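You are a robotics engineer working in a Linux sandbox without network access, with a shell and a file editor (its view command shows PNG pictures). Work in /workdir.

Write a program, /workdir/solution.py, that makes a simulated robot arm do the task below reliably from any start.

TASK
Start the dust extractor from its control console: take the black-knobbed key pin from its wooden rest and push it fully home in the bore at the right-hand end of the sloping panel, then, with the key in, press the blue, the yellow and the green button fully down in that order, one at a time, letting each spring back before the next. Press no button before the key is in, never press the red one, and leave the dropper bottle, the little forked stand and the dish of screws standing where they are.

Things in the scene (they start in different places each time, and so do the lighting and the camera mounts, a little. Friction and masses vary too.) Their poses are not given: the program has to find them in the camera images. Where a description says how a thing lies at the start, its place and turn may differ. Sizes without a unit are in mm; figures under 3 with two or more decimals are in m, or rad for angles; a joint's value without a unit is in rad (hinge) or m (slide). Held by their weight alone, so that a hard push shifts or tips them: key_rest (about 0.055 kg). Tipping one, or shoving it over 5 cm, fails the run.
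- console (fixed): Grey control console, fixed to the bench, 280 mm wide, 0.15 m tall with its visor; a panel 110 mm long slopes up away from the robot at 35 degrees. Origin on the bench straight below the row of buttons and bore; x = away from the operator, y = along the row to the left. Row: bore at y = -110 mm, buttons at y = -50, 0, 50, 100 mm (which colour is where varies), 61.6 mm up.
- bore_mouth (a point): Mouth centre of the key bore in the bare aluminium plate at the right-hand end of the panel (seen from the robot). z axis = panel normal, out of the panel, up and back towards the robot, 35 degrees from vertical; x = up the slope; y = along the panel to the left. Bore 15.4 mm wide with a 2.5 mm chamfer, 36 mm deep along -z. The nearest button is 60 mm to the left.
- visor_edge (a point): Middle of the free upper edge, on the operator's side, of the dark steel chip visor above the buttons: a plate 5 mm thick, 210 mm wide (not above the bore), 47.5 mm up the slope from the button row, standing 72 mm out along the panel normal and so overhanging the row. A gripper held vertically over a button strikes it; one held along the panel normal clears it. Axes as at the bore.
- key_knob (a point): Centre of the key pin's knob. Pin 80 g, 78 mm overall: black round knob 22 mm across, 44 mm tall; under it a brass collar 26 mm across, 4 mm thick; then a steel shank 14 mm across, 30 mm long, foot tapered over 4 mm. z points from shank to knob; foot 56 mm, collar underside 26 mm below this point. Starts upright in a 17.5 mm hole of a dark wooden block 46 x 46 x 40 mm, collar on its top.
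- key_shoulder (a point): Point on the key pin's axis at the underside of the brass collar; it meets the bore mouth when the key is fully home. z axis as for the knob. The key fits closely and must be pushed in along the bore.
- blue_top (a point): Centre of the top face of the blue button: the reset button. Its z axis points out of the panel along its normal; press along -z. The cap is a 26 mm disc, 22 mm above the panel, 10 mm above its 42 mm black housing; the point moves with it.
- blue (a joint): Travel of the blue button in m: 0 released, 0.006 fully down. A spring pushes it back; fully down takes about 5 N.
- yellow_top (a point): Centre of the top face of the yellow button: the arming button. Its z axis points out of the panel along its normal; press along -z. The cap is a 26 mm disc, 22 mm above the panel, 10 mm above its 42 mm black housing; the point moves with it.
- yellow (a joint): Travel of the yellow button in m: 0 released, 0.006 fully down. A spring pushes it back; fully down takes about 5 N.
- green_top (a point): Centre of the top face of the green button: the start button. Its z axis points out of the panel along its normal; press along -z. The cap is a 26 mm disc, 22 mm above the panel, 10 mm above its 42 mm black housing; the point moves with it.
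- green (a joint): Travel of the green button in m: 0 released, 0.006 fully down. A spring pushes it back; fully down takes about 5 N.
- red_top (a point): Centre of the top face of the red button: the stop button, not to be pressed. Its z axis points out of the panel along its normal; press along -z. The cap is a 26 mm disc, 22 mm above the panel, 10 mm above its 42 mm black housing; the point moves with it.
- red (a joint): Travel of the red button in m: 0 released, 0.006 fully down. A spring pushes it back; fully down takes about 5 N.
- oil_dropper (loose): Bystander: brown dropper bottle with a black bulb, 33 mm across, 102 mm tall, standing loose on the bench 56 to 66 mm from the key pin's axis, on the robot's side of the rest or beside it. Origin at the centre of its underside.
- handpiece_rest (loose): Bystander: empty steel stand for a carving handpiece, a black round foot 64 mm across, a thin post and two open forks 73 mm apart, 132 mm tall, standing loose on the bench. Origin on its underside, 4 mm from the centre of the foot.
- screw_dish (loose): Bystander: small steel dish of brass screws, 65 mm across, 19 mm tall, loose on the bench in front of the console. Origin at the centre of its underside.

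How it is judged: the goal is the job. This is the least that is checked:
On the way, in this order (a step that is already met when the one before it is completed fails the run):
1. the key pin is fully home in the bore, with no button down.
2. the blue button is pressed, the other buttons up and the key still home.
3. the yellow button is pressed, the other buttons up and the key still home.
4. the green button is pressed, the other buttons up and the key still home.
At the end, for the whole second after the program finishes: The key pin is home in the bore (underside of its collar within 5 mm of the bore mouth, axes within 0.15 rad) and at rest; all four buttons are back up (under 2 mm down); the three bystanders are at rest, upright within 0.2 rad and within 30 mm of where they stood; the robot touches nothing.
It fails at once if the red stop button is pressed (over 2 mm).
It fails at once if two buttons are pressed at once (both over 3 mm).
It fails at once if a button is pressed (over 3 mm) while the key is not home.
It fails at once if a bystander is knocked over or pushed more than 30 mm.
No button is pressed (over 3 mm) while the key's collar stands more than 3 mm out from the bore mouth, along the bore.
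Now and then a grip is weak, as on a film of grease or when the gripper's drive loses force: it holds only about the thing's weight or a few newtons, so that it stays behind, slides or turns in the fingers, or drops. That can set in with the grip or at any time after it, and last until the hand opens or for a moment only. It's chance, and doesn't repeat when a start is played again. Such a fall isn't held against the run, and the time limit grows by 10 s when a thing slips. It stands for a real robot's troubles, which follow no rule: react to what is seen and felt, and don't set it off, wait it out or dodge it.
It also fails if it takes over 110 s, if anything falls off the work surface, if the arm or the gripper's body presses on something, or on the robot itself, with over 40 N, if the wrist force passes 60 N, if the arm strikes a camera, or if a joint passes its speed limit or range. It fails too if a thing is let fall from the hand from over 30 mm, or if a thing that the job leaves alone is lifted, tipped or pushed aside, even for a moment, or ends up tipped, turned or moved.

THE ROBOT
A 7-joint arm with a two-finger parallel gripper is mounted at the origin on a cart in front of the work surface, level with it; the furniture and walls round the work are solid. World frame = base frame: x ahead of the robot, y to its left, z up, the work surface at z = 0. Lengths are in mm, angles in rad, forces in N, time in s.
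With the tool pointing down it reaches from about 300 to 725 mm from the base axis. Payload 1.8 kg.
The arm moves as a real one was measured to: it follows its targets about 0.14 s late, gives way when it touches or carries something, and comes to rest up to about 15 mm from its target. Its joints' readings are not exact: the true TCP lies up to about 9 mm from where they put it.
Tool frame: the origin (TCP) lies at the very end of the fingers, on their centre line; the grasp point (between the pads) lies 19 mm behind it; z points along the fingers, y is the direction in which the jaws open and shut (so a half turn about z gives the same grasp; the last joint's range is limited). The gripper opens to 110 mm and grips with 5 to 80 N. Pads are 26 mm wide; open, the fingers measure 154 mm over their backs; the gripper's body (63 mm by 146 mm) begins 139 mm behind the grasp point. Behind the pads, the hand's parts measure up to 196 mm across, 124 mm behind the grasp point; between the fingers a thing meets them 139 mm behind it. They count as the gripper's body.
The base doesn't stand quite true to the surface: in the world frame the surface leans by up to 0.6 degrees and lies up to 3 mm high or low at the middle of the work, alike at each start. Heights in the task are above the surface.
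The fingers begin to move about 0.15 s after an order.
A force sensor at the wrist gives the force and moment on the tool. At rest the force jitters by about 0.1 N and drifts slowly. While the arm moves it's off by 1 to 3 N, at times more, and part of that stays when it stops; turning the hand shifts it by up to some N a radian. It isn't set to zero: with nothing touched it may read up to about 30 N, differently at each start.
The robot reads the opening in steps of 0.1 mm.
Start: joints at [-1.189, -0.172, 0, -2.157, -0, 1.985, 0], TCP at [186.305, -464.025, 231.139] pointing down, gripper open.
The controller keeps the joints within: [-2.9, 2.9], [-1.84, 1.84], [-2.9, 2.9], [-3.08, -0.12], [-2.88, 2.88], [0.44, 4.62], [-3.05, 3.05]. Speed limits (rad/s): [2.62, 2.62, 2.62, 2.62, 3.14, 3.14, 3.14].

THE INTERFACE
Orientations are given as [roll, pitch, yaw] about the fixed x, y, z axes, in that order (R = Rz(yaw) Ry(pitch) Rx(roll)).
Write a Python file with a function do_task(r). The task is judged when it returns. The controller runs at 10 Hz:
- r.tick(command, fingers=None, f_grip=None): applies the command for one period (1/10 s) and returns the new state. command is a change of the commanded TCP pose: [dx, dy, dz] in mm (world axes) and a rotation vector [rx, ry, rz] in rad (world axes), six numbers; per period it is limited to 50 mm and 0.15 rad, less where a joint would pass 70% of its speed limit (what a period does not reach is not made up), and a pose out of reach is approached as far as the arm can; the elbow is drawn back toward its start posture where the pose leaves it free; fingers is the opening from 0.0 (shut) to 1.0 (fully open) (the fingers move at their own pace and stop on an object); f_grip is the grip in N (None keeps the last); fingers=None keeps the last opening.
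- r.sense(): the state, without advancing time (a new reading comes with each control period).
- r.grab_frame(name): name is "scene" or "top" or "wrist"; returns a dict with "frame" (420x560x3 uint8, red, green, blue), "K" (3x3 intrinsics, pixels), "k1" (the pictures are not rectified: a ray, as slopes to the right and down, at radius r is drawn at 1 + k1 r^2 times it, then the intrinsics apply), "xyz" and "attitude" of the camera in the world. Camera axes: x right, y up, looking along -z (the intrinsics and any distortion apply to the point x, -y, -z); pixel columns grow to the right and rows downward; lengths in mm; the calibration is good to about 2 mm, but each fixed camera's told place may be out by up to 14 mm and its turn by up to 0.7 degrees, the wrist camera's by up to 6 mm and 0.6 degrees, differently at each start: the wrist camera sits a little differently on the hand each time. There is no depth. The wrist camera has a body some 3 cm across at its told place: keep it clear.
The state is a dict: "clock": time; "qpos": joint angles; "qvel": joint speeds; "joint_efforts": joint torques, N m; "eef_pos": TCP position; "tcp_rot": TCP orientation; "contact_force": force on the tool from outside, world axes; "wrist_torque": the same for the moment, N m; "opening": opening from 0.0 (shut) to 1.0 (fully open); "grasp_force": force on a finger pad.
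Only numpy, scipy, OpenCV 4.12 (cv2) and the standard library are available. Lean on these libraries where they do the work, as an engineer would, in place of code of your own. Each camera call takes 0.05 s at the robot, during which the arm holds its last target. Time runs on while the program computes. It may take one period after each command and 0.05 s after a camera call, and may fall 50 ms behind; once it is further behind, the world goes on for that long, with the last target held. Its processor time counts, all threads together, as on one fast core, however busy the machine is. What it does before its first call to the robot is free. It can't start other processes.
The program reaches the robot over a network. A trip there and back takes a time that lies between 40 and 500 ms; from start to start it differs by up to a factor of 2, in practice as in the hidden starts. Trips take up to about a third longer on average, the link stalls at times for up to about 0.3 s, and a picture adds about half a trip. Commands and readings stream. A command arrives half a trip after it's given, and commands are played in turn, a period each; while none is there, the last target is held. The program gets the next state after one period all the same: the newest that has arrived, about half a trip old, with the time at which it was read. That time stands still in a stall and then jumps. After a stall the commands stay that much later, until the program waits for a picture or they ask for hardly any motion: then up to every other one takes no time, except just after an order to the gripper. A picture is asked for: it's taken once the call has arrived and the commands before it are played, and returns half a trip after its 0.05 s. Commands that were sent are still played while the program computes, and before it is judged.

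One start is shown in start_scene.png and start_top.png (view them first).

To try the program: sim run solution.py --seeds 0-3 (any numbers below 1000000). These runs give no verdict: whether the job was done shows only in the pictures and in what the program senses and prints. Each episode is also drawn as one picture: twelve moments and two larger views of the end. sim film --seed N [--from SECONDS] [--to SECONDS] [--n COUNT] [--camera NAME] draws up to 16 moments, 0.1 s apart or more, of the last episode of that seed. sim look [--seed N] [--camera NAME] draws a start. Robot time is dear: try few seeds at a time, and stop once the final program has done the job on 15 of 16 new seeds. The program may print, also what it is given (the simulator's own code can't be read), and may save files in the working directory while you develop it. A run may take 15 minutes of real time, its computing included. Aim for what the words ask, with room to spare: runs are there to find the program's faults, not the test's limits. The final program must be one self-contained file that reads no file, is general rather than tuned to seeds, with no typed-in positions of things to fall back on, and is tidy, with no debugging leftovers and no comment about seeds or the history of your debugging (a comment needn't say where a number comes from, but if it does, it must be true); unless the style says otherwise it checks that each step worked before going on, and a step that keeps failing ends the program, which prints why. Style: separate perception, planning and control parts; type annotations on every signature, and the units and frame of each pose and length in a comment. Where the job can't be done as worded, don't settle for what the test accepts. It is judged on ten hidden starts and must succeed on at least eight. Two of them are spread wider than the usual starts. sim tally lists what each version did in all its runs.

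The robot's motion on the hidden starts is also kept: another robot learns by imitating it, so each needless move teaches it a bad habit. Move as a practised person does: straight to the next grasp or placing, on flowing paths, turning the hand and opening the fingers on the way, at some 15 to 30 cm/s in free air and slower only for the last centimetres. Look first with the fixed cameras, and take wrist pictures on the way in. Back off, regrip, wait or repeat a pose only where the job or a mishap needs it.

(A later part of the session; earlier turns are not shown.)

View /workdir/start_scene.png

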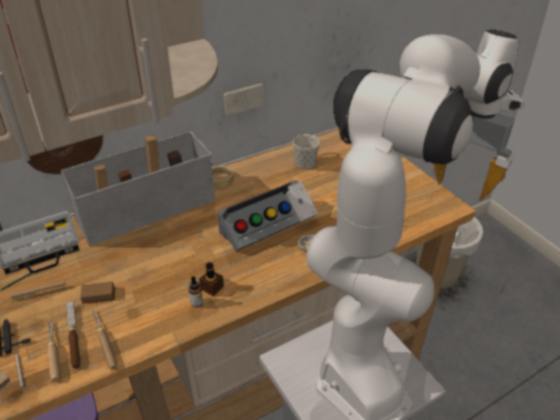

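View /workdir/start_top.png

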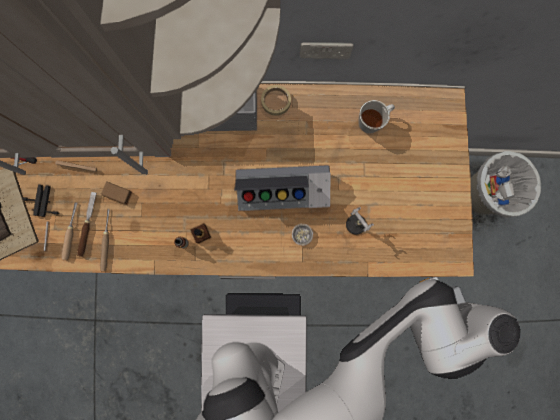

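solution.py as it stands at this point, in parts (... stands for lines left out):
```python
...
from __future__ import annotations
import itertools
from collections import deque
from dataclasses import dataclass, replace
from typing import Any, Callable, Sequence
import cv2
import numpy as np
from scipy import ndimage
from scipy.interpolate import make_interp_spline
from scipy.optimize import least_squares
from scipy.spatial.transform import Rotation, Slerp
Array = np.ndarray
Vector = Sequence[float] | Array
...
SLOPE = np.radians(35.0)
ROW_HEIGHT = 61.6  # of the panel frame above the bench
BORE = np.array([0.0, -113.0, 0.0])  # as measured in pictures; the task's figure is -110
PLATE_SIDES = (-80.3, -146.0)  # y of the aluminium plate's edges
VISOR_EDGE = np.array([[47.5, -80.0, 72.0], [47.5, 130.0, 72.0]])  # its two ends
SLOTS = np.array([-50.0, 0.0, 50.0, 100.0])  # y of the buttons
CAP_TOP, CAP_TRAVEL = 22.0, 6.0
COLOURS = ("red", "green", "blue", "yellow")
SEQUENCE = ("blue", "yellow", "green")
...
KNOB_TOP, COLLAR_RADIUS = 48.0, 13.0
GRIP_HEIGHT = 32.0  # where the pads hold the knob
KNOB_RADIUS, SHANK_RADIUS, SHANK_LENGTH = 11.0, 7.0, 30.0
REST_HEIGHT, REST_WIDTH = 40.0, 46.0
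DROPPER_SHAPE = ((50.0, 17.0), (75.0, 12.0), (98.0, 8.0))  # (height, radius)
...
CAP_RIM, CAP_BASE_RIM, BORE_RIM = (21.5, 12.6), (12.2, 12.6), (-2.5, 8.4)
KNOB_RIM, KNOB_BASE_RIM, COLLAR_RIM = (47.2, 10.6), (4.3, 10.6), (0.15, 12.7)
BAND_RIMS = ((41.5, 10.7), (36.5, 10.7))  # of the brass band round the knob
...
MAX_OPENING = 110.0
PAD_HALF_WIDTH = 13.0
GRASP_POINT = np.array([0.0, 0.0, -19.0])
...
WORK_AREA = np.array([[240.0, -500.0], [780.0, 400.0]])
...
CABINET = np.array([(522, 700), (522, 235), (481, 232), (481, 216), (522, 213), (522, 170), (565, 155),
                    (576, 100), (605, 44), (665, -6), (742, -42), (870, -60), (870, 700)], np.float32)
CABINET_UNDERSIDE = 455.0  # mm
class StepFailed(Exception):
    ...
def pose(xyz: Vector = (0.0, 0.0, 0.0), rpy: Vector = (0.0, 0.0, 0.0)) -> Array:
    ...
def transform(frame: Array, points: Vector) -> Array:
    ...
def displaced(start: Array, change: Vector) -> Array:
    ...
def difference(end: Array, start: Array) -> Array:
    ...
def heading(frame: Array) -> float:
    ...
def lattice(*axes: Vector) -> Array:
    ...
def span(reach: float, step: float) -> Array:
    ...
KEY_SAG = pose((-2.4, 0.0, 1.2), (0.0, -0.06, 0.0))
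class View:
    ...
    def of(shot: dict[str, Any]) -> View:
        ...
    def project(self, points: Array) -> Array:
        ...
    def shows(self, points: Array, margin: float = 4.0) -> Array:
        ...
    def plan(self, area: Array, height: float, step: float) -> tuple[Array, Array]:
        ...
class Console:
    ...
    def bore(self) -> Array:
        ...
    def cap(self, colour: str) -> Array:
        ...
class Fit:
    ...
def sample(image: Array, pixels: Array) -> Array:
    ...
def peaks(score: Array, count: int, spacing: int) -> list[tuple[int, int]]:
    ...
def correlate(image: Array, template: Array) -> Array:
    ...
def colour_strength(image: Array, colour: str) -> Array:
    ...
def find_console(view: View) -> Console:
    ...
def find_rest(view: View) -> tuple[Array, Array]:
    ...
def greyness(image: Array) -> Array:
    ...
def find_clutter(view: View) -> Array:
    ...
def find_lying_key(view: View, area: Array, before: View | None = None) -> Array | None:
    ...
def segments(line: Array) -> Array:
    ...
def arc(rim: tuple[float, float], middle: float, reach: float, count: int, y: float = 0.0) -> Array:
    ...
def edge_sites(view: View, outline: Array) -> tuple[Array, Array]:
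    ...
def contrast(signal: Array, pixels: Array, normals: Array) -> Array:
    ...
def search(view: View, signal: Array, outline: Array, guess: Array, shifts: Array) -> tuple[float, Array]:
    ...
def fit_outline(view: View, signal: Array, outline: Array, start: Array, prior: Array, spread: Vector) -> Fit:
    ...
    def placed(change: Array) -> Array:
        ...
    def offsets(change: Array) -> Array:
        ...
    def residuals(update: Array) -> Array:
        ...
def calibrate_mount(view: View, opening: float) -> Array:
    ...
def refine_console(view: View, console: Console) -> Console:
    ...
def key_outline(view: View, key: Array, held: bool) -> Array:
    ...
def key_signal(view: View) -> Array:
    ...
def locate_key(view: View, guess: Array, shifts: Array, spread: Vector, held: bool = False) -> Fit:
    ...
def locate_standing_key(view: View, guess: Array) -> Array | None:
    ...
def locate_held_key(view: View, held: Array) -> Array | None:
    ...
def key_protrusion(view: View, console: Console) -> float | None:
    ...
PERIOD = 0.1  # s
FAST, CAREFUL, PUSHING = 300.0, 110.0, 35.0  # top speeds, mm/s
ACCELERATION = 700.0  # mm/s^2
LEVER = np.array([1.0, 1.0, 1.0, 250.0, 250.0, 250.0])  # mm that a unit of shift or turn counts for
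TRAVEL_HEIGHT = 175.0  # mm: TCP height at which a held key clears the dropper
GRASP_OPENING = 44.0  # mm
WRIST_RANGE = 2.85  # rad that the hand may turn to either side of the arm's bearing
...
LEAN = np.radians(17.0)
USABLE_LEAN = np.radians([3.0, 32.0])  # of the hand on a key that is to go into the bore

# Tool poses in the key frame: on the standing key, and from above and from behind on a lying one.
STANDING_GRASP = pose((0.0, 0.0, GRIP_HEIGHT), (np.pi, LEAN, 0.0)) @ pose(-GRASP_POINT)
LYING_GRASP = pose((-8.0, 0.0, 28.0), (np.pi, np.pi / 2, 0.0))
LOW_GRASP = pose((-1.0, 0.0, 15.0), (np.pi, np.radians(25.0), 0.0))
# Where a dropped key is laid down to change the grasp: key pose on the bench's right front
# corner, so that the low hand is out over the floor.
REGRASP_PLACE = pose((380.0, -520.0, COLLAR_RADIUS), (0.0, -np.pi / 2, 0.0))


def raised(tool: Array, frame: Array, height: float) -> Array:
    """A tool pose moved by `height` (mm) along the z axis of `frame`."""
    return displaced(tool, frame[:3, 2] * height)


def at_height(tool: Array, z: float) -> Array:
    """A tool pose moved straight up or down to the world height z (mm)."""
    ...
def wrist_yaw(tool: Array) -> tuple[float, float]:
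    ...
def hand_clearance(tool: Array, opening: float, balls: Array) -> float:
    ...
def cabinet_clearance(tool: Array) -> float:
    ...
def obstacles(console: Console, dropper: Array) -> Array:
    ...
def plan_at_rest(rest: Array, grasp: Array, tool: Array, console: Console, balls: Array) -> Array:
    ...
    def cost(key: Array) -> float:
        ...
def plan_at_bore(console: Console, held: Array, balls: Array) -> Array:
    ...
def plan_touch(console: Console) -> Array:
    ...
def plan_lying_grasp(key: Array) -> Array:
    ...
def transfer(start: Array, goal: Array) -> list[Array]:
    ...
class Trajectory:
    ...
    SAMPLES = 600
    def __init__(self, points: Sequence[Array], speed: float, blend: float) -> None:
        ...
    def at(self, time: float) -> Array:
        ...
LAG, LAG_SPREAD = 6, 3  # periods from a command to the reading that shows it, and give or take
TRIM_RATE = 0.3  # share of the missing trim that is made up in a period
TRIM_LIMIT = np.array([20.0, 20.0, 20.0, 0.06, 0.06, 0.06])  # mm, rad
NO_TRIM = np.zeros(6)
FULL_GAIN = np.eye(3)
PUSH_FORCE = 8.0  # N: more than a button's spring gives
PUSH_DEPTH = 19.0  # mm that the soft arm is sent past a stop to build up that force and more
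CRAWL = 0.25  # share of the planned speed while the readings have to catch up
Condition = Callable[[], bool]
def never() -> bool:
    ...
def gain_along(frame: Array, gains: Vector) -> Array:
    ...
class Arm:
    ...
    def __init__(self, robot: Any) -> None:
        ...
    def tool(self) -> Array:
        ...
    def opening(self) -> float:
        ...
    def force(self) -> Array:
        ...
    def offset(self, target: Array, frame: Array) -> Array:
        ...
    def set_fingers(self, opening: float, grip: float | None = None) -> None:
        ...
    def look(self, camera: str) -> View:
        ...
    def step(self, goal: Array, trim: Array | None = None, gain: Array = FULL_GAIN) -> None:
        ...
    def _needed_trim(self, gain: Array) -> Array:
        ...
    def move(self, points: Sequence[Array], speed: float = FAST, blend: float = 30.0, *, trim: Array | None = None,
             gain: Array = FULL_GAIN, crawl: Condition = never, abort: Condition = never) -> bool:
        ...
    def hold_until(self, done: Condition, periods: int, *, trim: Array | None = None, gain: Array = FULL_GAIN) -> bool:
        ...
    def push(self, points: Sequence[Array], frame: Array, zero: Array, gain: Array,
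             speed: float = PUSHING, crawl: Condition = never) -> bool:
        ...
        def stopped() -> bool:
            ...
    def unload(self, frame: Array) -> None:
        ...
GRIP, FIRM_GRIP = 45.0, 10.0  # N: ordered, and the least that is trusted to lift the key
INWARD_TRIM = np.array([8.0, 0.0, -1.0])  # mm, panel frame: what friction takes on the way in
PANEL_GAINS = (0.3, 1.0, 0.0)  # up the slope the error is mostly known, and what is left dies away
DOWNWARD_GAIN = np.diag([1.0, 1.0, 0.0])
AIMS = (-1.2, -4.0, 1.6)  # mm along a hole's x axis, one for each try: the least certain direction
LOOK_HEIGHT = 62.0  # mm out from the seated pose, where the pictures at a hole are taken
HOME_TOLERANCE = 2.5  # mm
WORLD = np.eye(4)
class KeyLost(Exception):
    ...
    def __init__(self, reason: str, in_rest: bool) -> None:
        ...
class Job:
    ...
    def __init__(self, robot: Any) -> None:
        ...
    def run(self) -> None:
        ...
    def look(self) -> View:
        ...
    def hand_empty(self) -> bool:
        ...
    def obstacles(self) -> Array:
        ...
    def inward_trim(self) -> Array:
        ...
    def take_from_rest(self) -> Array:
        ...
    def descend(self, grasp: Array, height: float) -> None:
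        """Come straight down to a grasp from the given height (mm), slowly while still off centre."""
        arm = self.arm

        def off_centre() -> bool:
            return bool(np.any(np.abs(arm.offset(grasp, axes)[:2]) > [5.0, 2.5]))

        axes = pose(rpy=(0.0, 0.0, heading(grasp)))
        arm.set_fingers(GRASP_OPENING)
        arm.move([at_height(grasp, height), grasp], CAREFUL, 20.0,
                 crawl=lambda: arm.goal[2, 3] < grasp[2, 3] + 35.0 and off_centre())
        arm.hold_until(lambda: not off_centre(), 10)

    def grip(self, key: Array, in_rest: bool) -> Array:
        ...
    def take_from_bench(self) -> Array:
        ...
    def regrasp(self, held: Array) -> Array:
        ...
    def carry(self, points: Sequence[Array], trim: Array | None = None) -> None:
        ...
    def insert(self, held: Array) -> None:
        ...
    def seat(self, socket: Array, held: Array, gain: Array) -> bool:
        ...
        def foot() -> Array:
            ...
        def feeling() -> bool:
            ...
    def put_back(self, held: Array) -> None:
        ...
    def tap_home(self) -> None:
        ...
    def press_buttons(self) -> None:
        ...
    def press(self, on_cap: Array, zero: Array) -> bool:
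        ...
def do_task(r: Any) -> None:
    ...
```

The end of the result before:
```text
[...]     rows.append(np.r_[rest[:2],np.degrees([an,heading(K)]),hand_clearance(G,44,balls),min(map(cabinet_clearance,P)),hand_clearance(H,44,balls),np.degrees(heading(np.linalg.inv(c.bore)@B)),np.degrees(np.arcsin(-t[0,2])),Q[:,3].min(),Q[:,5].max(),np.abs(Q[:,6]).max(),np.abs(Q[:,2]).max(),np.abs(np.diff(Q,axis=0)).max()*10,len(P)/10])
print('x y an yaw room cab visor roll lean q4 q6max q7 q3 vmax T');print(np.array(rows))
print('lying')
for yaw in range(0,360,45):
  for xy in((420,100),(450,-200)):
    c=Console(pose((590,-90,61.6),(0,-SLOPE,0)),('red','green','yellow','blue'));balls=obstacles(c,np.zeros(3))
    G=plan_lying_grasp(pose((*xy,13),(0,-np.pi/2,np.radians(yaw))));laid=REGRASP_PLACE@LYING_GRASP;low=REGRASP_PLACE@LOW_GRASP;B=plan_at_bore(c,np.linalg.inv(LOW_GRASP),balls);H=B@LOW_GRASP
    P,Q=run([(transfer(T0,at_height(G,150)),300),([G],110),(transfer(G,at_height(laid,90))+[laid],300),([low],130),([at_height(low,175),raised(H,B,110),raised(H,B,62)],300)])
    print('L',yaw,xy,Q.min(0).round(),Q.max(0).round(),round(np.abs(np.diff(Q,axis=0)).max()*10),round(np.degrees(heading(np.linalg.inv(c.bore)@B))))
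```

```bash
cd /workdir && sh build.sh e && sim run dev.py --seeds 22-25 | grep -v drawn
```

```text
seed 22: ran (25.12 s, 0.49 s of it while the program computed)
  peaks (forces smoothed over 0.04 s; joint_speed as a share of its limit): {'wrist_N': 19.74, 'joint_speed': 0.51}
  printed:
    key [ 462.92 -291.99   40.66] -0.2700021149293493 286.02047693589157
    gripped [-1.13 -4.75  4.47] 6.5083
    console [548.33 -98.11  62.82] [-1.   -1.94  1.72]
    held [-0.91 -0.31  0.22 -0.01  0.01  0.  ] 18.82244343891403 44.993093475932255
    pushed [  0.12  -0.34 -29.3 ] [ 8.48 -2.71 -0.55] 12.8833
    home -0.3161022812952865
    press True [ 3.42  0.97 -7.73] [-0.58  2.3  17.16] 17.3
    press True [-1.12  1.31 -7.62] [-2.06  0.5  19.36] 19.7083
    press True [ 1.78 -0.82 -7.98] [-0.36  1.52 17.62] 22.2917
    data/e_1e4c.pkl
seed 23: ran (26.87 s, 0.53 s of it while the program computed)
  peaks (forces smoothed over 0.04 s; joint_speed as a share of its limit): {'wrist_N': 19.8, 'joint_speed': 0.4}
  printed:
    key [458.86 228.7   36.48] -2.4057192150396753 43.78871112887565
    gripped [ 1.72 -0.6   2.02] 6.7917
    console [552.6  -80.73  63.54] [ 6.44 -0.94  1.95]
    held [-0.5  -0.7  -2.32 -0.   -0.01  0.  ] 19.053393665158374 44.97416686266661
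    pushed [  0.24   0.25 -30.42] [ 9.01 -5.9   1.23] 14.75
    home -0.41637789495337074
    press True [ 0.68 -2.97 -8.58] [-1.51 -1.41 19.18] 19.2333
    press True [ 1.23 -3.48 -8.59] [-1.42 -1.71 17.76] 21.5167
    press True [-0.29  2.6  -8.14] [-1.82  0.13 19.64] 24.225
    data/e_70c1.pkl
seed 24: ran (24.5 s, 0.5 s of it while the program computed)
  peaks (forces smoothed over 0.04 s; joint_speed as a share of its limit): {'wrist_N': 18.82, 'joint_speed': 0.52}
  printed:
    key [ 456.53 -348.34   40.66] -0.029995503523910266 295.4676176183364
    gripped [-0.61 -4.62  3.77] 6.1333
    console [ 559.44 -147.95   62.72] [ 1.28 -1.26  1.58]
    held [-1.17 -0.34 -0.02 -0.01 -0.    0.  ] 18.937918552036198 44.99690298107453
    pushed [  0.24  -0.14 -28.68] [ 8.27 -2.1  -0.8 ] 11.7833
    home 0.09792147042389843
    press True [ 1.19 -0.68 -7.31] [ 0.28  0.6  13.39] 16.4833
    press True [-0.34  4.59 -7.12] [-0.34  1.   14.19] 19.2
    press True [ 1.64 -0.18 -7.13] [-0.9   2.09 13.17] 21.65
    data/e_0974.pkl
seed 25: ran (27.06 s, 0.48 s of it while the program computed)
  peaks (forces smoothed over 0.04 s; joint_speed as a share of its limit): {'wrist_N': 19.17, 'joint_speed': 0.5}
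  printed:
    key [ 443.45 -330.68   40.49] -0.3499988935226872 339.1162960276884
    gripped [-1.04 -4.91  4.98] 6.725
    console [ 567.06 -174.12   63.52] [ 3.73 -4.19  2.06]
    held [-0.85 -0.19 -0.89 -0.    0.01  0.  ] 18.82244343891403 44.99998169252649
    pushed [  1.02  -0.16 -28.4 ] [ 8.44 -2.7   0.02] 13.95
    home 0.11254069099442177
    press True [ 3.33  1.45 -7.8 ] [-0.54  2.2  15.53] 18.7667
    press True [-0.6   4.48 -8.23] [ 0.06  2.73 15.61] 21.5
    press True [-0.92 -2.81 -8.14] [-2.56 -1.04 18.28] 24.1417
    data/e_f6fa.pkl
4 run
```

```bash
cd /workdir && cat lg.py; cat > lg2.py <<'E'
import sys,pickle
from solution import *
np.set_printoptions(precision=1,suppress=True,linewidth=200)
log,pics=pickle.load(open(sys.argv[1],'rb'))
i0=pics[2][3]
n=[i for i,l in enumerate(log) if l[2]['grasp_force']>10][0]
R=pose(rpy=(0,0,heading(pose(rpy=log[n][2]['tcp_rot']))))[:3,:3];o=np.array(log[n][2]['eef_pos'])
for i in range(i0-3,n+6):
    p,Rr,s=log[i];print(i,round(s['clock'],2),(p-o)@R,(s['eef_pos']-o)@R,round(s['opening']*110,1),round(s['grasp_force'],1),np.array(s['contact_force'])@R,s['f'])
E
python3 lg2.py data/e_1e4c.pkl; python3 lg2.py data/e_70c1.pkl
```

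```text
from perc import *
import pickle,sys
np.set_printoptions(precision=1,suppress=True,linewidth=200)
log,pics=pickle.load(open(sys.argv[1],'rb'));c=find_console(View.of(pics[0][1]));R=c.panel[:3,:3];at={p[3] for p in pics}
a,b=int(sys.argv[2]),int(sys.argv[3]) if len(sys.argv)>3 else None
for i in list(range(len(log)))[a:b]:
    p,Rc,s=log[i]
    if i in at:print('PIC')
    T=pose(s['eef_pos'],s['tcp_rot']);i0=np.linalg.inv(c.panel)
    print(i,'%.2f'%s['clock'],transform(i0,p),transform(i0,s['eef_pos']),np.degrees(Rotation.from_matrix(T[:3,:3]@LEANING[:3,:3].T@R.T).as_rotvec()@R) if 0 else np.degrees(Rotation.from_matrix(T[:3,:3]@pose(rpy=(np.pi,np.radians(17),0))[:3,:3].T@R.T).as_rotvec()@R),'F',s['contact_force']@R,'M',s['wrist_torque']@R*10,'%.1f %.0f'%(s['opening']*110,s['grasp_force']))
17 3.08 [-21.8  -6.1  83.8] [-97.6 -79.3 128.7] 70.0 0.0 [-1.  -6.7 -9.1] 0.6363636363636364
18 3.18 [-19.9  -4.   81.9] [-83.1 -62.4 123.6] 70.0 0.0 [-1.9 -4.7 -9.1] 0.6363636363636364
19 3.3 [-19.5  -3.7  81.5] [-66.1 -43.2 116.3] 70.0 0.0 [  0.6  -3.9 -10. ] 0.6363636363636364
20 4.24 [-18.4  -3.6  80.6] [-19.8   1.5  77.6] 70.0 0.0 [-0.4 -5.3 -8.4] 0.4
21 4.28 [-13.5  -2.7  75.7] [-19.8   1.5  77.6] 70.0 0.0 [-0.4 -5.2 -8.6] 0.4
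22 4.33 [-7.6 -1.7 67.6] [-19.8   1.6  77.6] 70.0 0.0 [-0.4 -5.1 -8.3] 0.4
23 4.43 [-3.9 -1.1 58.5] [-19.8   1.7  77.6] 70.0 0.0 [-0.5 -5.4 -8.6] 0.4
24 4.64 [-2.3 -0.8 48.2] [-19.8   1.7  77.6] 70.0 0.0 [-0.4 -5.1 -8.4] 0.4
25 4.69 [-2.2 -0.8 37.3] [-19.8   1.7  77.5] 65.2 0.0 [-0.6 -5.6 -8.4] 0.4
26 4.69 [-2.3 -0.7 26.2] [-19.8   1.7  77.5] 65.2 0.0 [-0.6 -5.6 -8.4] 0.4
27 4.69 [-2.3 -0.6 19.2] [-19.8   1.7  77.5] 65.2 0.0 [-0.6 -5.6 -8.4] 0.4
28 5.03 [-2.3 -0.4 14.2] [-12.3   6.   64.1] 44.0 0.0 [-0.  -4.5 -7.9] 0.4
29 5.12 [-1.7 -0.7 10.7] [-10.4   7.2  57.8] 44.0 0.0 [-0.7 -5.  -9.4] 0.4
30 5.24 [-0.9 -1.1  7.6] [-9.3  7.  54.1] 44.0 0.0 [-0.1 -5.2 -8.6] 0.4
31 5.34 [-0.2 -1.4  5.4] [-7.7  5.9 50.6] 44.0 0.0 [-0.4 -5.6 -8.5] 0.4
32 5.44 [ 0.3 -1.4  3.3] [-5.4  5.1 44.2] 44.0 0.0 [-0.6 -4.8 -7.9] 0.4
33 5.53 [ 0.3 -1.2  0.5] [-3.5  4.6 36.6] 44.0 0.0 [-0.2 -5.  -7.6] 0.4
34 5.58 [-0.2 -0.9 -1.2] [-2.7  4.5 31.5] 44.0 0.0 [-0.2 -5.2 -8.2] 0.4
35 5.58 [-0.2 -0.9 -1.2] [-2.7  4.5 31.5] 44.0 0.0 [-0.2 -5.2 -8.2] 0.0
36 5.82 [-0.2 -0.9 -1.2] [-1.4  3.6 11.9] 44.0 0.0 [ 0.  -5.8 -9. ] 0.0
37 5.9 [-0.2 -0.9 -1.2] [-0.8  2.8  8.8] 44.0 0.0 [-0.  -5.2 -8.9] 0.0
38 6.03 [-0.2 -0.9 -1.2] [0.2 1.3 6.2] 44.0 0.0 [-1.  -5.3 -8.7] 0.0
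39 6.06 [-0.2 -0.9 -1.2] [0.3 1.1 5.9] 44.0 0.0 [-1.  -5.5 -8.6] 0.0
40 6.24 [-0.2 -0.9 -1.2] [0.9 0.2 3.5] 44.0 0.0 [-0.4 -5.3 -8.5] 0.0
41 6.33 [-0.2 -0.9 -1.2] [0.6 0.2 1.8] 44.0 0.0 [-0.3 -5.6 -8.1] 0.0
42 6.42 [-0.2 -0.9 -1.2] [0.2 0.1 0.5] 41.0 0.0 [-0.7 -5.2 -8.8] 0.0
43 6.51 [-0.2 -0.9 -1.2] [0. 0. 0.] 18.8 45.0 [-0.6 -5.3 -9.2] 0.0
44 6.59 [ 1.1  1.5 -0.3] [ 0.  -0.4 -0.1] 18.8 45.0 [-0.2 -5.2 -7.1] 0.0
45 6.67 [2.1 3.1 3.5] [-0.1 -0.6 -0.1] 18.8 45.0 [-0.2 -4.9 -6. ] 0.0
46 6.77 [ 2.7  4.3 13.3] [-0.1 -0.5 -0.2] 18.8 45.0 [-0.4 -4.7 -5.5] 0.0
47 6.92 [ 3.2  5.1 29.6] [-0.1 -0.5 -0.2] 18.8 45.0 [-0.1 -4.6 -3.7] 0.0
48 7.02 [ 3.5  5.7 52.5] [-0.1 -0.5 -0.2] 18.8 45.0 [-0.1 -4.2 -3.8] 0.0
31 4.19 [ 1.7  9.2 89.5] [ 82.9  46.8 123.5] 70.0 0.0 [ 1.4 -7.3  0.5] 0.6363636363636364
32 4.28 [-1.2  7.9 87.3] [ 63.5  38.1 119.3] 70.0 0.0 [ 2.  -6.7 -0.1] 0.6363636363636364
33 4.38 [-1.2  7.9 87.3] [ 42.3  27.7 111.8] 70.0 0.0 [ 4.4 -7.1 -0.3] 0.6363636363636364
34 4.97 [-1.6  7.3 86. ] [ 5.   8.9 84.5] 70.0 0.0 [ 2.6 -6.7 -0.5] 0.4
35 5.08 [-2.8  4.6 79.6] [ 4.8  9.2 85. ] 70.0 0.0 [ 2.9 -6.9 -0.5] 0.4
36 5.23 [-4.2  1.6 69.5] [ 4.5  8.8 85.1] 70.0 0.0 [ 2.9 -6.5 -0.6] 0.4
37 5.33 [-4.9 -0.1 58.9] [ 4.5  8.8 85.2] 70.0 0.0 [ 3.1 -6.8 -0.8] 0.4
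38 5.42 [-5.  -0.5 47.8] [ 3.8  9.  86.1] 63.2 0.0 [ 3.2 -6.  -0.5] 0.4
39 5.54 [-4.7 -0.5 36.4] [-0.1  8.  85.5] 45.7 0.0 [ 2.4 -6.6  0.2] 0.4
40 5.63 [-3.3 -0.4 25.1] [-2.9  6.1 80.5] 44.2 0.0 [ 2.1 -7.4 -0. ] 0.4
41 5.72 [-1.9 -0.4 17.9] [-3.9  3.3 71.8] 44.0 0.0 [ 3.3 -7.4 -0. ] 0.4
42 5.83 [-0.9 -0.3 13.1] [-3.6  1.3 60.8] 44.0 0.0 [ 3.  -6.9 -0.7] 0.4
43 5.92 [-0.5 -0.3  5.7] [-3.2  1.3 51.2] 44.0 0.0 [ 4.  -7.5  0.9] 0.4
44 6.03 [-0.4 -0.4  0.4] [-2.3  1.8 39.3] 44.0 0.0 [ 3.1 -7.4  0.5] 0.4
45 6.14 [-0.5 -0.7 -0.7] [-0.8  1.8 27.8] 44.0 0.0 [ 2.9 -6.6 -0.8] 0.4
46 6.24 [-0.5 -0.7 -0.7] [ 0.3  1.7 19.3] 44.0 0.0 [ 3.  -6.5 -0.8] 0.0
47 6.33 [-0.5 -0.7 -0.7] [ 0.4  2.  13.3] 44.0 0.0 [ 2.5 -6.2 -1.7] 0.0
48 6.44 [-0.5 -0.7 -0.7] [0.3 1.9 7.2] 44.0 0.0 [ 2.7 -7.4 -0. ] 0.0
49 6.53 [-0.5 -0.7 -0.7] [0.3 1.1 3. ] 44.0 0.0 [ 3.1 -6.7 -0.6] 0.0
50 6.64 [-0.5 -0.7 -0.7] [0.2 0.2 0.4] 42.4 0.0 [ 3.  -7.  -0.7] 0.0
51 6.7 [-0.5 -0.7 -0.7] [ 0.2 -0.  -0.1] 27.0 0.0 [ 2.6 -6.5 -0.4] 0.0
52 6.79 [-0.5 -0.7 -0.7] [0. 0. 0.] 19.1 45.0 [ 2.8 -6.6 -1.3] 0.0
53 6.94 [-1.3  1.4 -0.1] [ 0.1 -0.2  0. ] 19.1 45.0 [ 3.  -6.6 -1.7] 0.0
54 7.04 [-1.8  2.8  4.7] [ 0.1 -0.3  0. ] 19.1 45.0 [ 2.9 -6.8 -1.6] 0.0
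55 7.06 [-2.2  3.8 15. ] [ 0.1 -0.3  0. ] 19.1 45.0 [ 2.9 -6.8 -1.6] 0.0
56 7.06 [-2.4  4.6 32.5] [ 0.1 -0.3  0. ] 19.1 45.0 [ 2.9 -6.8 -1.6] 0.0
57 7.34 [-2.6  5.1 55.7] [0.3 0.3 0.1] 19.1 45.0 [ 3.1 -6.3 -1.6] 0.0
```

```bash
cd /workdir && cat > lg3.py <<'E'
import sys,pickle,glob
from solution import *
np.set_printoptions(precision=1,suppress=True,linewidth=200)
for fn in sorted(glob.glob('data/[cde]_*.pkl')):
    log,pics=pickle.load(open(fn,'rb'))
    ns=[i for i,l in enumerate(log) if l[2]['grasp_force']>10]
    if not ns or len(pics)<3: continue
    n=ns[0];i0=pics[2][3]
    R=pose(rpy=(0,0,heading(pose(rpy=log[n][2]['tcp_rot']))))[:3,:3];o=np.array(log[n][2]['eef_pos'])
    # error when passing 40 mm above
    k=next(i for i in range(i0,n+1) if log[i][2]['eef_pos'][2]<o[2]+32)
    j=next(i for i in range(i0,n+1) if log[i][0][2]<o[2]+32)
    print(fn,o,'at look',(log[i0-1][0]-pics[2][2]['eef_pos'])@R,'mid',((log[j][0]-log[k][2]['eef_pos'])@R)[:2],'end',(log[n][0]-o)@R)
E
python3 lg3.py
```

```text
data/c_5766.pkl [456.1 148.4  53.2] at look [-6.8  3.7  4.4] mid [-4.4 -0.3] end [-0.7 -1.8  0.6]
data/c_9832.pkl [483.  136.1  47.4] at look [5.  1.  3.8] mid [-1.2  8.7] end [-2.1  2.8  8.2]
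data/c_ad48.pkl [434.  264.2  51.1] at look [-3.2  4.6  4.1] mid [ 0.4 -0.2] end [ 1.2 -0.9  0.4]
data/c_bdcb.pkl [ 397.7 -258.    51.1] at look [-1.   4.   1.4] mid [1.8 5.1] end [2.7 5.9 2.4]
data/c_c3ea.pkl [ 356.1 -273.8   51.7] at look [-0.2 -6.1  0.4] mid [-0.5 -4.8] end [ 0.  -4.6  1.2]
data/c_ebbb.pkl [ 467.3 -327.7   53.2] at look [-2.2 -7.1  3. ] mid [-2.8 -4.7] end [-1.7  0.8  2.1]
data/c_f5d8.pkl [ 392.  -338.1   52.6] at look [-1.9 -6.2  1.1] mid [ 0.7 -6.3] end [ 4.  -2.7  1.3]
data/c_ff01.pkl [417.6 179.   45.6] at look [0.9 3.5 3.1] mid [1.3 0.1] end [-0.3 -6.   5.5]
data/d_105e.pkl [435.8 208.6  51.8] at look [-6.4  0.9  3.4] mid [-1.5 -0.4] end [ 1.5  2.6 -1. ]
data/d_3a27.pkl [ 382.8 -289.5   51.9] at look [-3.7 -5.2  0.7] mid [-1.4 -4. ] end [-2.2 -3.3  1.7]
data/d_5766.pkl [455.5 148.   53.4] at look [-4.8  4.   3.6] mid [-3.5 -0.3] end [-1.2 -1.4 -0.4]
data/d_668e.pkl [433.4 221.8  52.7] at look [-4.6  3.6  3.5] mid [-1.4  0.2] end [ 0.7 -1.5 -0. ]
data/d_891c.pkl [ 467.1 -347.7   55.1] at look [-1.8 -5.8  5.2] mid [ 0.1 -6.5] end [-0.8 -0.8  1.8]
data/d_9832.pkl [485.3 144.3  50.6] at look [-1.8  5.6  4.1] mid [ 1.3 -0.5] end [ 1.6 -2.4  1.7]
data/d_ab82.pkl [444.6 180.5  53.4] at look [0.1 5.3 3.9] mid [1.5 2. ] end [ 2.6 -2.  -0.3]
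data/d_c5f3.pkl [ 459.5 -391.8   53.2] at look [-1.7 -8.2  7.3] mid [-1.1 -1.5] end [-3.5  5.1  5.6]
data/d_d0d8.pkl [ 395.2 -366.2   54.3] at look [-0.3 -6.6  4.7] mid [-0.2 -6.5] end [-0.1 -2.1  2.2]
data/d_d46d.pkl [ 377.2 -276.6   52.9] at look [ 1.6 -7.   2.2] mid [ 2.2 -5.9] end [ 1.8 -5.   1.2]
data/e_0974.pkl [ 452.7 -352.6   58. ] at look [-1.  -6.5  5.1] mid [ 1.9 -7.4] end [-0.6 -1.5 -0.3]
data/e_1e4c.pkl [ 458.8 -295.6   58.5] at look [ 0.5 -6.   4.7] mid [ 0.5 -5.2] end [-0.2 -0.9 -1.2]
data/e_70c1.pkl [463.3 233.5  52.8] at look [-6.7 -0.5  3.1] mid [-2.6 -2.2] end [-0.5 -0.7 -0.7]
data/e_f6fa.pkl [ 439.  -334.2   58.8] at look [ 0.4 -5.9  4.6] mid [ 2.5 -6.4] end [-0.2 -1.6 -0.8]
```

```bash
cd /workdir && cat fit2.py | head -60; cat > t_lie.py <<'E'
import sys
from solution import *
from fit2 import ik,Q0,fkf
np.set_printoptions(precision=1,suppress=True,linewidth=200)
T0=pose((186.3,-464,231.1),(np.pi,0,-1.189))
def run(legs):
    P=[T0];I=[]
    for pts,sp in legs:
        t=Trajectory([P[-1],*pts],sp,45);P+=[t.at(x) for x in np.arange(.1,t.duration+.1,.1)];I.append(len(P)-1)
    q=Q0;Q=[]
    for T in P: q=ik(q,T[:3,3],T[:3,:3],np.r_[0,[.12]*6]);Q.append(q)
    return P,np.degrees(Q),I
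c=Console(pose((590,-90,61.6),(0,-SLOPE,0)),('red','green','yellow','blue'));balls=obstacles(c,np.zeros(3))
for x,y,h in((380,-520,0),(380,-520,-.5),(380,-520,-.94),(420,-520,-.89),(350,-480,-.94)):
  RP=pose((x,y,13),(0,-np.pi/2,h))
  for mid in (0,1):
    G=plan_lying_grasp(pose((450,-200,13),(0,-np.pi/2,1.)));laid=RP@LYING_GRASP;low=RP@LOW_GRASP;B=plan_at_bore(c,np.linalg.inv(LOW_GRASP),balls);H=B@LOW_GRASP
    P,Q,I=run([(transfer(T0,at_height(G,150)),300),([G],110),(transfer(G,at_height(laid,90))+[laid],300),([low],130),([at_height(laid if mid else low,175),raised(H,B,110),raised(H,B,62)],300)])
    print(x,y,h,mid,Q.min(0).round(),Q.max(0).round(),round(np.abs(np.diff(Q,axis=0)).max()*10),'low',Q[I[3]].round(),'end',Q[-1].round())
E
python3 t_lie.py
```

View /workdir/start_top.png

View /workdir/start_scene.png

```text
from kin import *
import pickle,sys
from scipy.optimize import least_squares
np.set_printoptions(precision=3,suppress=True,linewidth=220)
DHa=np.array(DH,float)
def fkf(q):
    T=np.eye(4);Z=np.zeros((7,3));O=np.zeros((7,3))
    for i in range(7):
        a,d,al=DHa[i];ca,sa=(1,0) if al==0 else (0,al);c,s=np.cos(q[i]),np.sin(q[i])
        T=T@np.array([[c,-s,0,a/1e3],[s*ca,c*ca,-sa,-sa*d/1e3],[s*sa,c*sa,ca,ca*d/1e3],[0,0,0,1]]);Z[i]=T[:3,2];O[i]=T[:3,3]
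    p=T[:3,3]+.3483*T[:3,2]
    return p,T[:3,:3],np.r_[np.cross(Z,p-O).T,Z.T]
Q0=np.array([-1.189,-.172,0,-2.157,0,1.985,0])
def rv(R): return cv2.Rodrigues(R)[0][:,0]
def ik(q,p,R,W):
    _,_,J=fkf(q);N=np.eye(7)-np.linalg.pinv(J)@J
    q=q+N@(W*(Q0-q))
    for k in range(2):
        p1,R1,J=fkf(q);q=q+J.T@np.linalg.solve(J@J.T+1e-5*np.eye(6),np.r_[p/1e3-p1,rv(R@R1.T)])
    return q
if __name__=='__main__':
  D=[pickle.load(open(f'data/p1_{fn}.pkl','rb')) for fn in('bgyr','rbyg')]
  def qc(log,W):
    q=Q0;o=[]
    for p,R,s in log: q=ik(q,p,R,W);o.append(q)
    return np.array(o)
  def res(W):
    r=[]
    for log,pics in D:
        Q=qc(log,W)
        for t,f,s,n in pics[2:-1]: r+=list(Q[n-1]-s['qpos'])
    return np.array(r)
  o=least_squares(res,np.array([0,0,.1,0,0,0,0.]),diff_step=None,x_scale=.01,max_nfev=15)
  print(o.x);print((o.fun.reshape(-1,7)*1e3).round())
380 -520 0 0 [-157.  -15.   -9. -149.  -27.  114. -107.] [ -23.   80.  116. -108.   32.  163.    0.] 89 low [-147.   79.   64. -127.   -4.  161. -102.] end [-101.    8.   81. -131.  -13.  143.  -20.]
380 -520 0 1 [-148.  -15.   -9. -140.  -17.  114. -107.] [ -23.   79.   73. -106.   32.  163.    0.] 82 low [-147.   79.   64. -127.   -4.  161. -102.] end [ -49.    1.   29. -131.   -2.  144.  -28.]
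380 -520 -0.5 0 [-150.  -15.  -39. -151. -184.  114.  -85.] [  6.  62.  81. -89.  30. 235. 152.] 242 low [-123.   62.   38. -141.  -46.  224.  -38.] end [   6.   32.  -39.  -89. -155.  235.  133.]
380 -520 -0.5 1 [-141.  -15.   -8. -147.  -46.  114.  -85.] [ -23.   62.   80. -108.   30.  225.    0.] 136 low [-123.   62.   38. -141.  -46.  224.  -38.] end [ -49.    1.   29. -131.   -2.  144.  -28.]
380 -520 -0.94 0 [ -68.  -17.  -22. -165.  -26.  114.  -85.] [  -5.   50.    4. -111.    3.  260.    0.] 112 low [ -54.   50.    0. -145.    0.  260.   -0.] end [  -8.    1.  -12. -131.   -0.  144.  -29.]
380 -520 -0.94 1 [ -68.  -15.   -8. -154.   -1.  114.  -85.] [ -23.   50.   10. -109.    3.  260.    0.] 147 low [ -54.   50.    0. -145.    0.  260.   -0.] end [ -28.    1.    8. -131.   -1.  144.  -28.]
420 -520 -0.89 0 [ -68.  -16.  -32. -161.  -34.  114.  -85.] [   4.   50.    4. -105.    3.  256.    7.] 166 low [ -52.   50.    0. -141.   -0.  256.   -0.] end [  -2.    1.  -18. -131.   -0.  144.  -29.]
420 -520 -0.89 1 [ -68.  -15.   -7. -149.   -1.  114.  -85.] [ -23.   50.   10. -103.    3.  256.    0.] 145 low [ -52.   50.    0. -141.   -0.  256.   -0.] end [ -28.    1.    8. -131.   -1.  144.  -28.]
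350 -480 -0.94 0 [ -68.  -19.  -15. -172.  -19.  114.  -85.] [  -9.   51.    4. -121.    3.  268.    0.] 80 low [ -55.   51.    1. -151.   -0.  268.   -1.] end [ -12.    1.   -9. -131.   -0.  144.  -29.]
350 -480 -0.94 1 [ -68.  -15.   -8. -162.   -1.  114.  -85.] [ -23.   51.    9. -119.    3.  268.    0.] 162 low [ -55.   51.    1. -151.   -0.  268.   -1.] end [ -27.    1.    7. -131.   -1.  144.  -28.]
```

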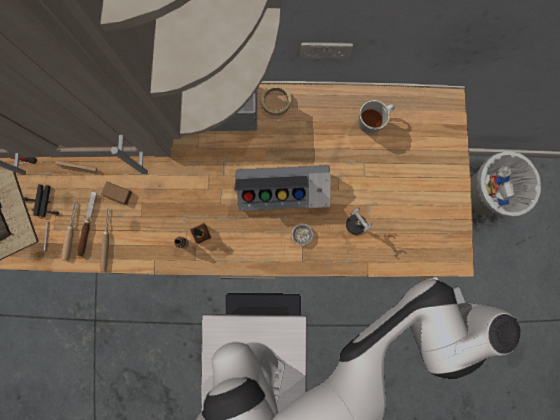

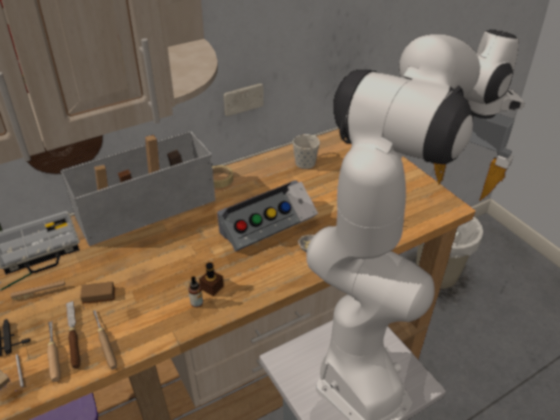

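```bash
cd /workdir && sed -i 's/^for x,y,h in.*/for x,y,h in[(x,y,h) for x,y in((380,-520),(370,-480)) for h in(0,.3,.6,.9,1.2)]:/; s/for mid in (0,1)/for mid in (1,)/' t_lie.py && python3 t_lie.py
```

```text
380 -520 0 1 [-148.  -15.   -9. -140.  -17.  114. -107.] [ -23.   79.   73. -106.   32.  163.    0.] 82 low [-147.   79.   64. -127.   -4.  161. -102.] end [ -49.    1.   29. -131.   -2.  144.  -28.]
380 -520 0.3 1 [-131.  -15.   -9. -140.  -12.  114. -120.] [ -23.   67.   60. -103.   23.  148.    0.] 61 low [-130.   67.   55. -105.   16.  132. -119.] end [ -46.    1.   26. -131.   -2.  144.  -28.]
380 -520 0.6 1 [-112.  -15.   -9. -140.  -10.  105. -123.] [-23.  70.  45. -77.  16. 148.   0.] 57 low [-111.   70.   44.  -77.   16.  105. -122.] end [ -42.    1.   22. -131.   -1.  144.  -28.]
380 -520 0.9 1 [-105.  -15.  -15. -140.   -7.   30. -125.] [-23. 129.  56.  79.  17. 148.   0.] 806 low [ -59.  129.   46.   64.    5.   30. -116.] end [-33. 118. -15.  78.  17.  54. -21.]
380 -520 1.2 1 [-6049.   -15. -1118.  -140.  -547. -1674. -1135.] [1242. 3904. 6302. 3663. 7543.  288. 3271.] 58593 low [-211.  173. -951. 2517. 3130. -410. 1682.] end [-3261.  3657.  6302.  3275.  6838.   257.  -928.]
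370 -480 0 1 [-149.  -15.   -9. -140.  -12.  114. -133.] [ -23.   69.   80. -114.   54.  166.    0.] 86 low [-146.   67.   64. -134.   26.  161. -125.] end [ -53.    1.   33. -131.   -2.  144.  -28.]
370 -480 0.3 1 [-135.  -15.  -10. -140.   -9.  114. -126.] [ -23.   63.   66. -112.   32.  148.    0.] 63 low [-133.   62.   55. -114.   22.  135. -124.] end [ -50.    1.   30. -131.   -2.  144.  -28.]
370 -480 0.6 1 [-118.  -15.  -10. -140.   -8.  110. -125.] [-23.  65.  51. -90.  18. 148.   0.] 58 low [-117.   65.   46.  -90.   17.  110. -125.] end [ -45.    1.   25. -131.   -2.  144.  -28.]
370 -480 0.9 1 [-101.  -15.  -10. -140.   -7.   83. -127.] [-23.  77.  40. -53.  13. 148.   0.] 67 low [ -98.   77.   38.  -53.   13.   83. -127.] end [ -42.    1.   22. -131.   -1.  144.  -28.]
370 -480 1.2 1 [ -248.   -15.  -406. -2863.  -405.    52. -2681.] [4796. 1768. 7266.    7. 5613. 2561. 4195.] 64640 low [-101.   45.  -65. -262. -302.  164. -213.] end [ 4339.  1160.  3622. -1230.   695.  1242.  3751.]
```

```bash
cd /workdir && sed -i 's/^for x,y,h in.*/for x,y,h in[(380,-520,.35),(380,-520,.45)]:/; s/for mid in (1,)/for mid in (0,1)/' t_lie.py && python3 t_lie.py
python3 - <<'E'
import re
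s=open('/workdir/s_plan.py').read()
s=s.replace("(0.0, -np.pi / 2, 0.0))\n\n\ndef raised","(0.0, -np.pi / 2, 0.4))\n\n\ndef raised")
open('/workdir/s_plan.py','w').write(s)
s=open('/workdir/s_job.py').read()
old=s[s.index('        """Come straight down to a grasp'):s.index('    def grip(')]
new='''        """Come straight down to a grasp from the given height (mm)."""
        arm = self.arm
        axes = pose(rpy=(0.0, 0.0, heading(grasp)))
        arm.set_fingers(GRASP_OPENING)
        # What friction held back at the last stop may stay or die away on the way down.
        arm.move([at_height(grasp, height), grasp], CAREFUL, 20.0, trim=arm.trim / 2)
        arm.hold_until(lambda: bool(np.all(np.abs(arm.offset(grasp, axes)) < [6.0, 5.0, 40.0])), 12)

'''
s=s.replace(old,new)
open('/workdir/s_job.py','w').write(s)
E
cat > inj.py <<'E'


# development only: provoke the mishaps that a weak grip causes
_mode=open('mode.txt').read().split()
_Job=Job
class Job(_Job):
    n=0
    def grip(s,key,in_rest):
        s.n+=1
        if s.n==1 and _mode[0]=='turn':
            a=float(_mode[1]);arm=s.arm;p=pose((0,0,GRIP_HEIGHT));G=key@p@pose(rpy=(0,a,0))@np.linalg.inv(p)@STANDING_GRASP
            arm.move([G],100.);arm.hold_until(never,8)
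            _Job.grip(s,key,in_rest);return np.linalg.inv(STANDING_GRASP)
        if s.n==1 and _mode[0]=='slide':
            arm=s.arm;arm.move([raised(arm.goal,key,float(_mode[1]))],100.);arm.hold_until(never,8)
            _Job.grip(s,key,in_rest);return np.linalg.inv(STANDING_GRASP)
        h=_Job.grip(s,key,in_rest)
        if s.n==1 and _mode[0] in('stay','drop'):
            arm=s.arm;st=arm.step;k=[0];t=int(_mode[1])
            def step(*a,**kw):
                k[0]+=1
                if k[0]==t: arm.set_fingers(26.)
                if k[0]==t+(9 if _mode[0]=='stay' else 3): arm.set_fingers(0.,GRIP)
                st(*a,**kw)
            arm.step=step
        return h
E
cat > build.sh <<'E'
cat s_head.py s_perc.py > perc.py
cat s_head.py s_perc.py s_plan.py s_ctrl.py s_job.py > solution.py
(cat solution.py rec.py; echo "_TAG='$1'") > dev.py
(cat dev.py inj.py) > devi.py
E
sh build.sh i1; echo drop 14 > mode.txt; sim run devi.py --seeds 26-27 | grep -v drawn
```

```text
380 -520 0.35 0 [-157.  -15.   -9. -143.  -17.  114. -120.] [ -23.   67.  122. -101.   21.  152.    0.] 131 low [-127.   67.   53. -101.   17.  128. -120.] end [ -94.    4.   74. -131.   -8.  143.  -23.]
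380 -520 0.35 1 [-127.  -15.   -9. -140.  -12.  114. -120.] [ -23.   67.   57. -101.   21.  148.    0.] 59 low [-127.   67.   53. -101.   17.  128. -120.] end [ -45.    1.   25. -131.   -2.  144.  -28.]
380 -520 0.45 0 [-160.  -15.   -9. -142.  -15.  114. -121.] [-23.  67. 124. -92.  31. 149.   0.] 186 low [-121.   67.   49.  -92.   17.  118. -121.] end [ -83.    3.   63. -131.   -5.  144.  -26.]
380 -520 0.45 1 [-121.  -15.   -9. -140.  -11.  114. -121.] [-23.  67.  52. -92.  18. 148.   0.] 58 low [-121.   67.   49.  -92.   17.  118. -121.] end [ -45.    1.   24. -131.   -2.  144.  -28.]
seed 26: ran (53.97 s, 0.74 s of it while the program computed)
  peaks (forces smoothed over 0.04 s; joint_speed as a share of its limit): {'wrist_N': 16.41, 'joint_speed': 0.53}
  printed:
    key [363.38 245.22  33.79] -1.424283948553838 82.16092781695647
    gripped [3.53 1.   1.4 ] 6.8417
    Fetching the key again: it slipped from the fingers
    lying 1.6471533 [428. 116.  13.] [0.61 0.79 0.  ]
    lying 1.6296558 [449.38 115.22  13.  ] [0.61 0.79 0.  ]
    room 13.723556788961957 21.052956489940286
    gripped [ 19.7    0.79 -20.08] 18.5333
    gripped [ 0.86 -8.34 -0.48] 33.0583
    console [561.38 -83.81  61.14] [ 5.61 -2.1  -0.06]
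    held [-2.83 -0.37  2.13  0.01  0.   -0.01] 17.20579185520362 44.83727683007601
    pushed [  1.7   -1.14 -27.24] [ 4.03 -4.69 -2.64] 41.4417
    home -1.522416764124614
    press True [  2.22  -1.86 -10.84] [ 0.55  0.42 12.38] 46.1417
    press True [ -0.07   2.91 -10.96] [-0.82  1.33 13.46] 48.7417
    press True [  1.81  -0.34 -10.85] [ 0.13  2.32 12.98] 51.25
    data/i1_8862.pkl
seed 27: ran (52.87 s, 0.86 s of it while the program computed)
  peaks (forces smoothed over 0.04 s; joint_speed as a share of its limit): {'wrist_N': 17.91, 'joint_speed': 0.68}
  printed:
    key [ 394.4  -313.42   39.45] -0.10999897263360921 312.24395924722705
    gripped [-0.23  0.55  2.54] 5.3417
    console [ 614.31 -147.56   63.54] [ 1.1  -3.2   2.09]
    home None
    tap False -25.951225852619892
    Fetching the key again: it is not in the bore
    lying 1.7011708 [ 372. -246.   13.] [-0.97  0.26  0.  ]
    lying 1.6217651 [ 366.4  -241.42   13.  ] [-0.97  0.26  0.  ]
    room 41.113281785681295 335.8087061127419
    gripped [ 20.95   2.04 -19.08] 21.5333
    gripped [ -0.33 -10.6    1.82] 33.6333
    console [ 614.19 -147.44   63.23] [-0.38  0.15 -0.22]
    held [ 0.06 -0.12  3.37 -0.    0.01  0.  ] 18.706968325791856 44.97553632420022
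    pushed [  1.27  -0.95 -27.4 ] [ 8.16 -5.53 -2.62] 40.3167
    home -0.609163880904589
    press True [ 0.84 -1.38 -7.84] [-0.65 -0.64 12.45] 44.9583
    press True [-0.83  1.98 -7.6 ] [-1.18  1.   15.27] 47.475
    press True [-1.35 -1.48 -8.02] [-1.31 -0.14 13.42] 50.1583
    data/i1_4f03.pkl
2 run
```

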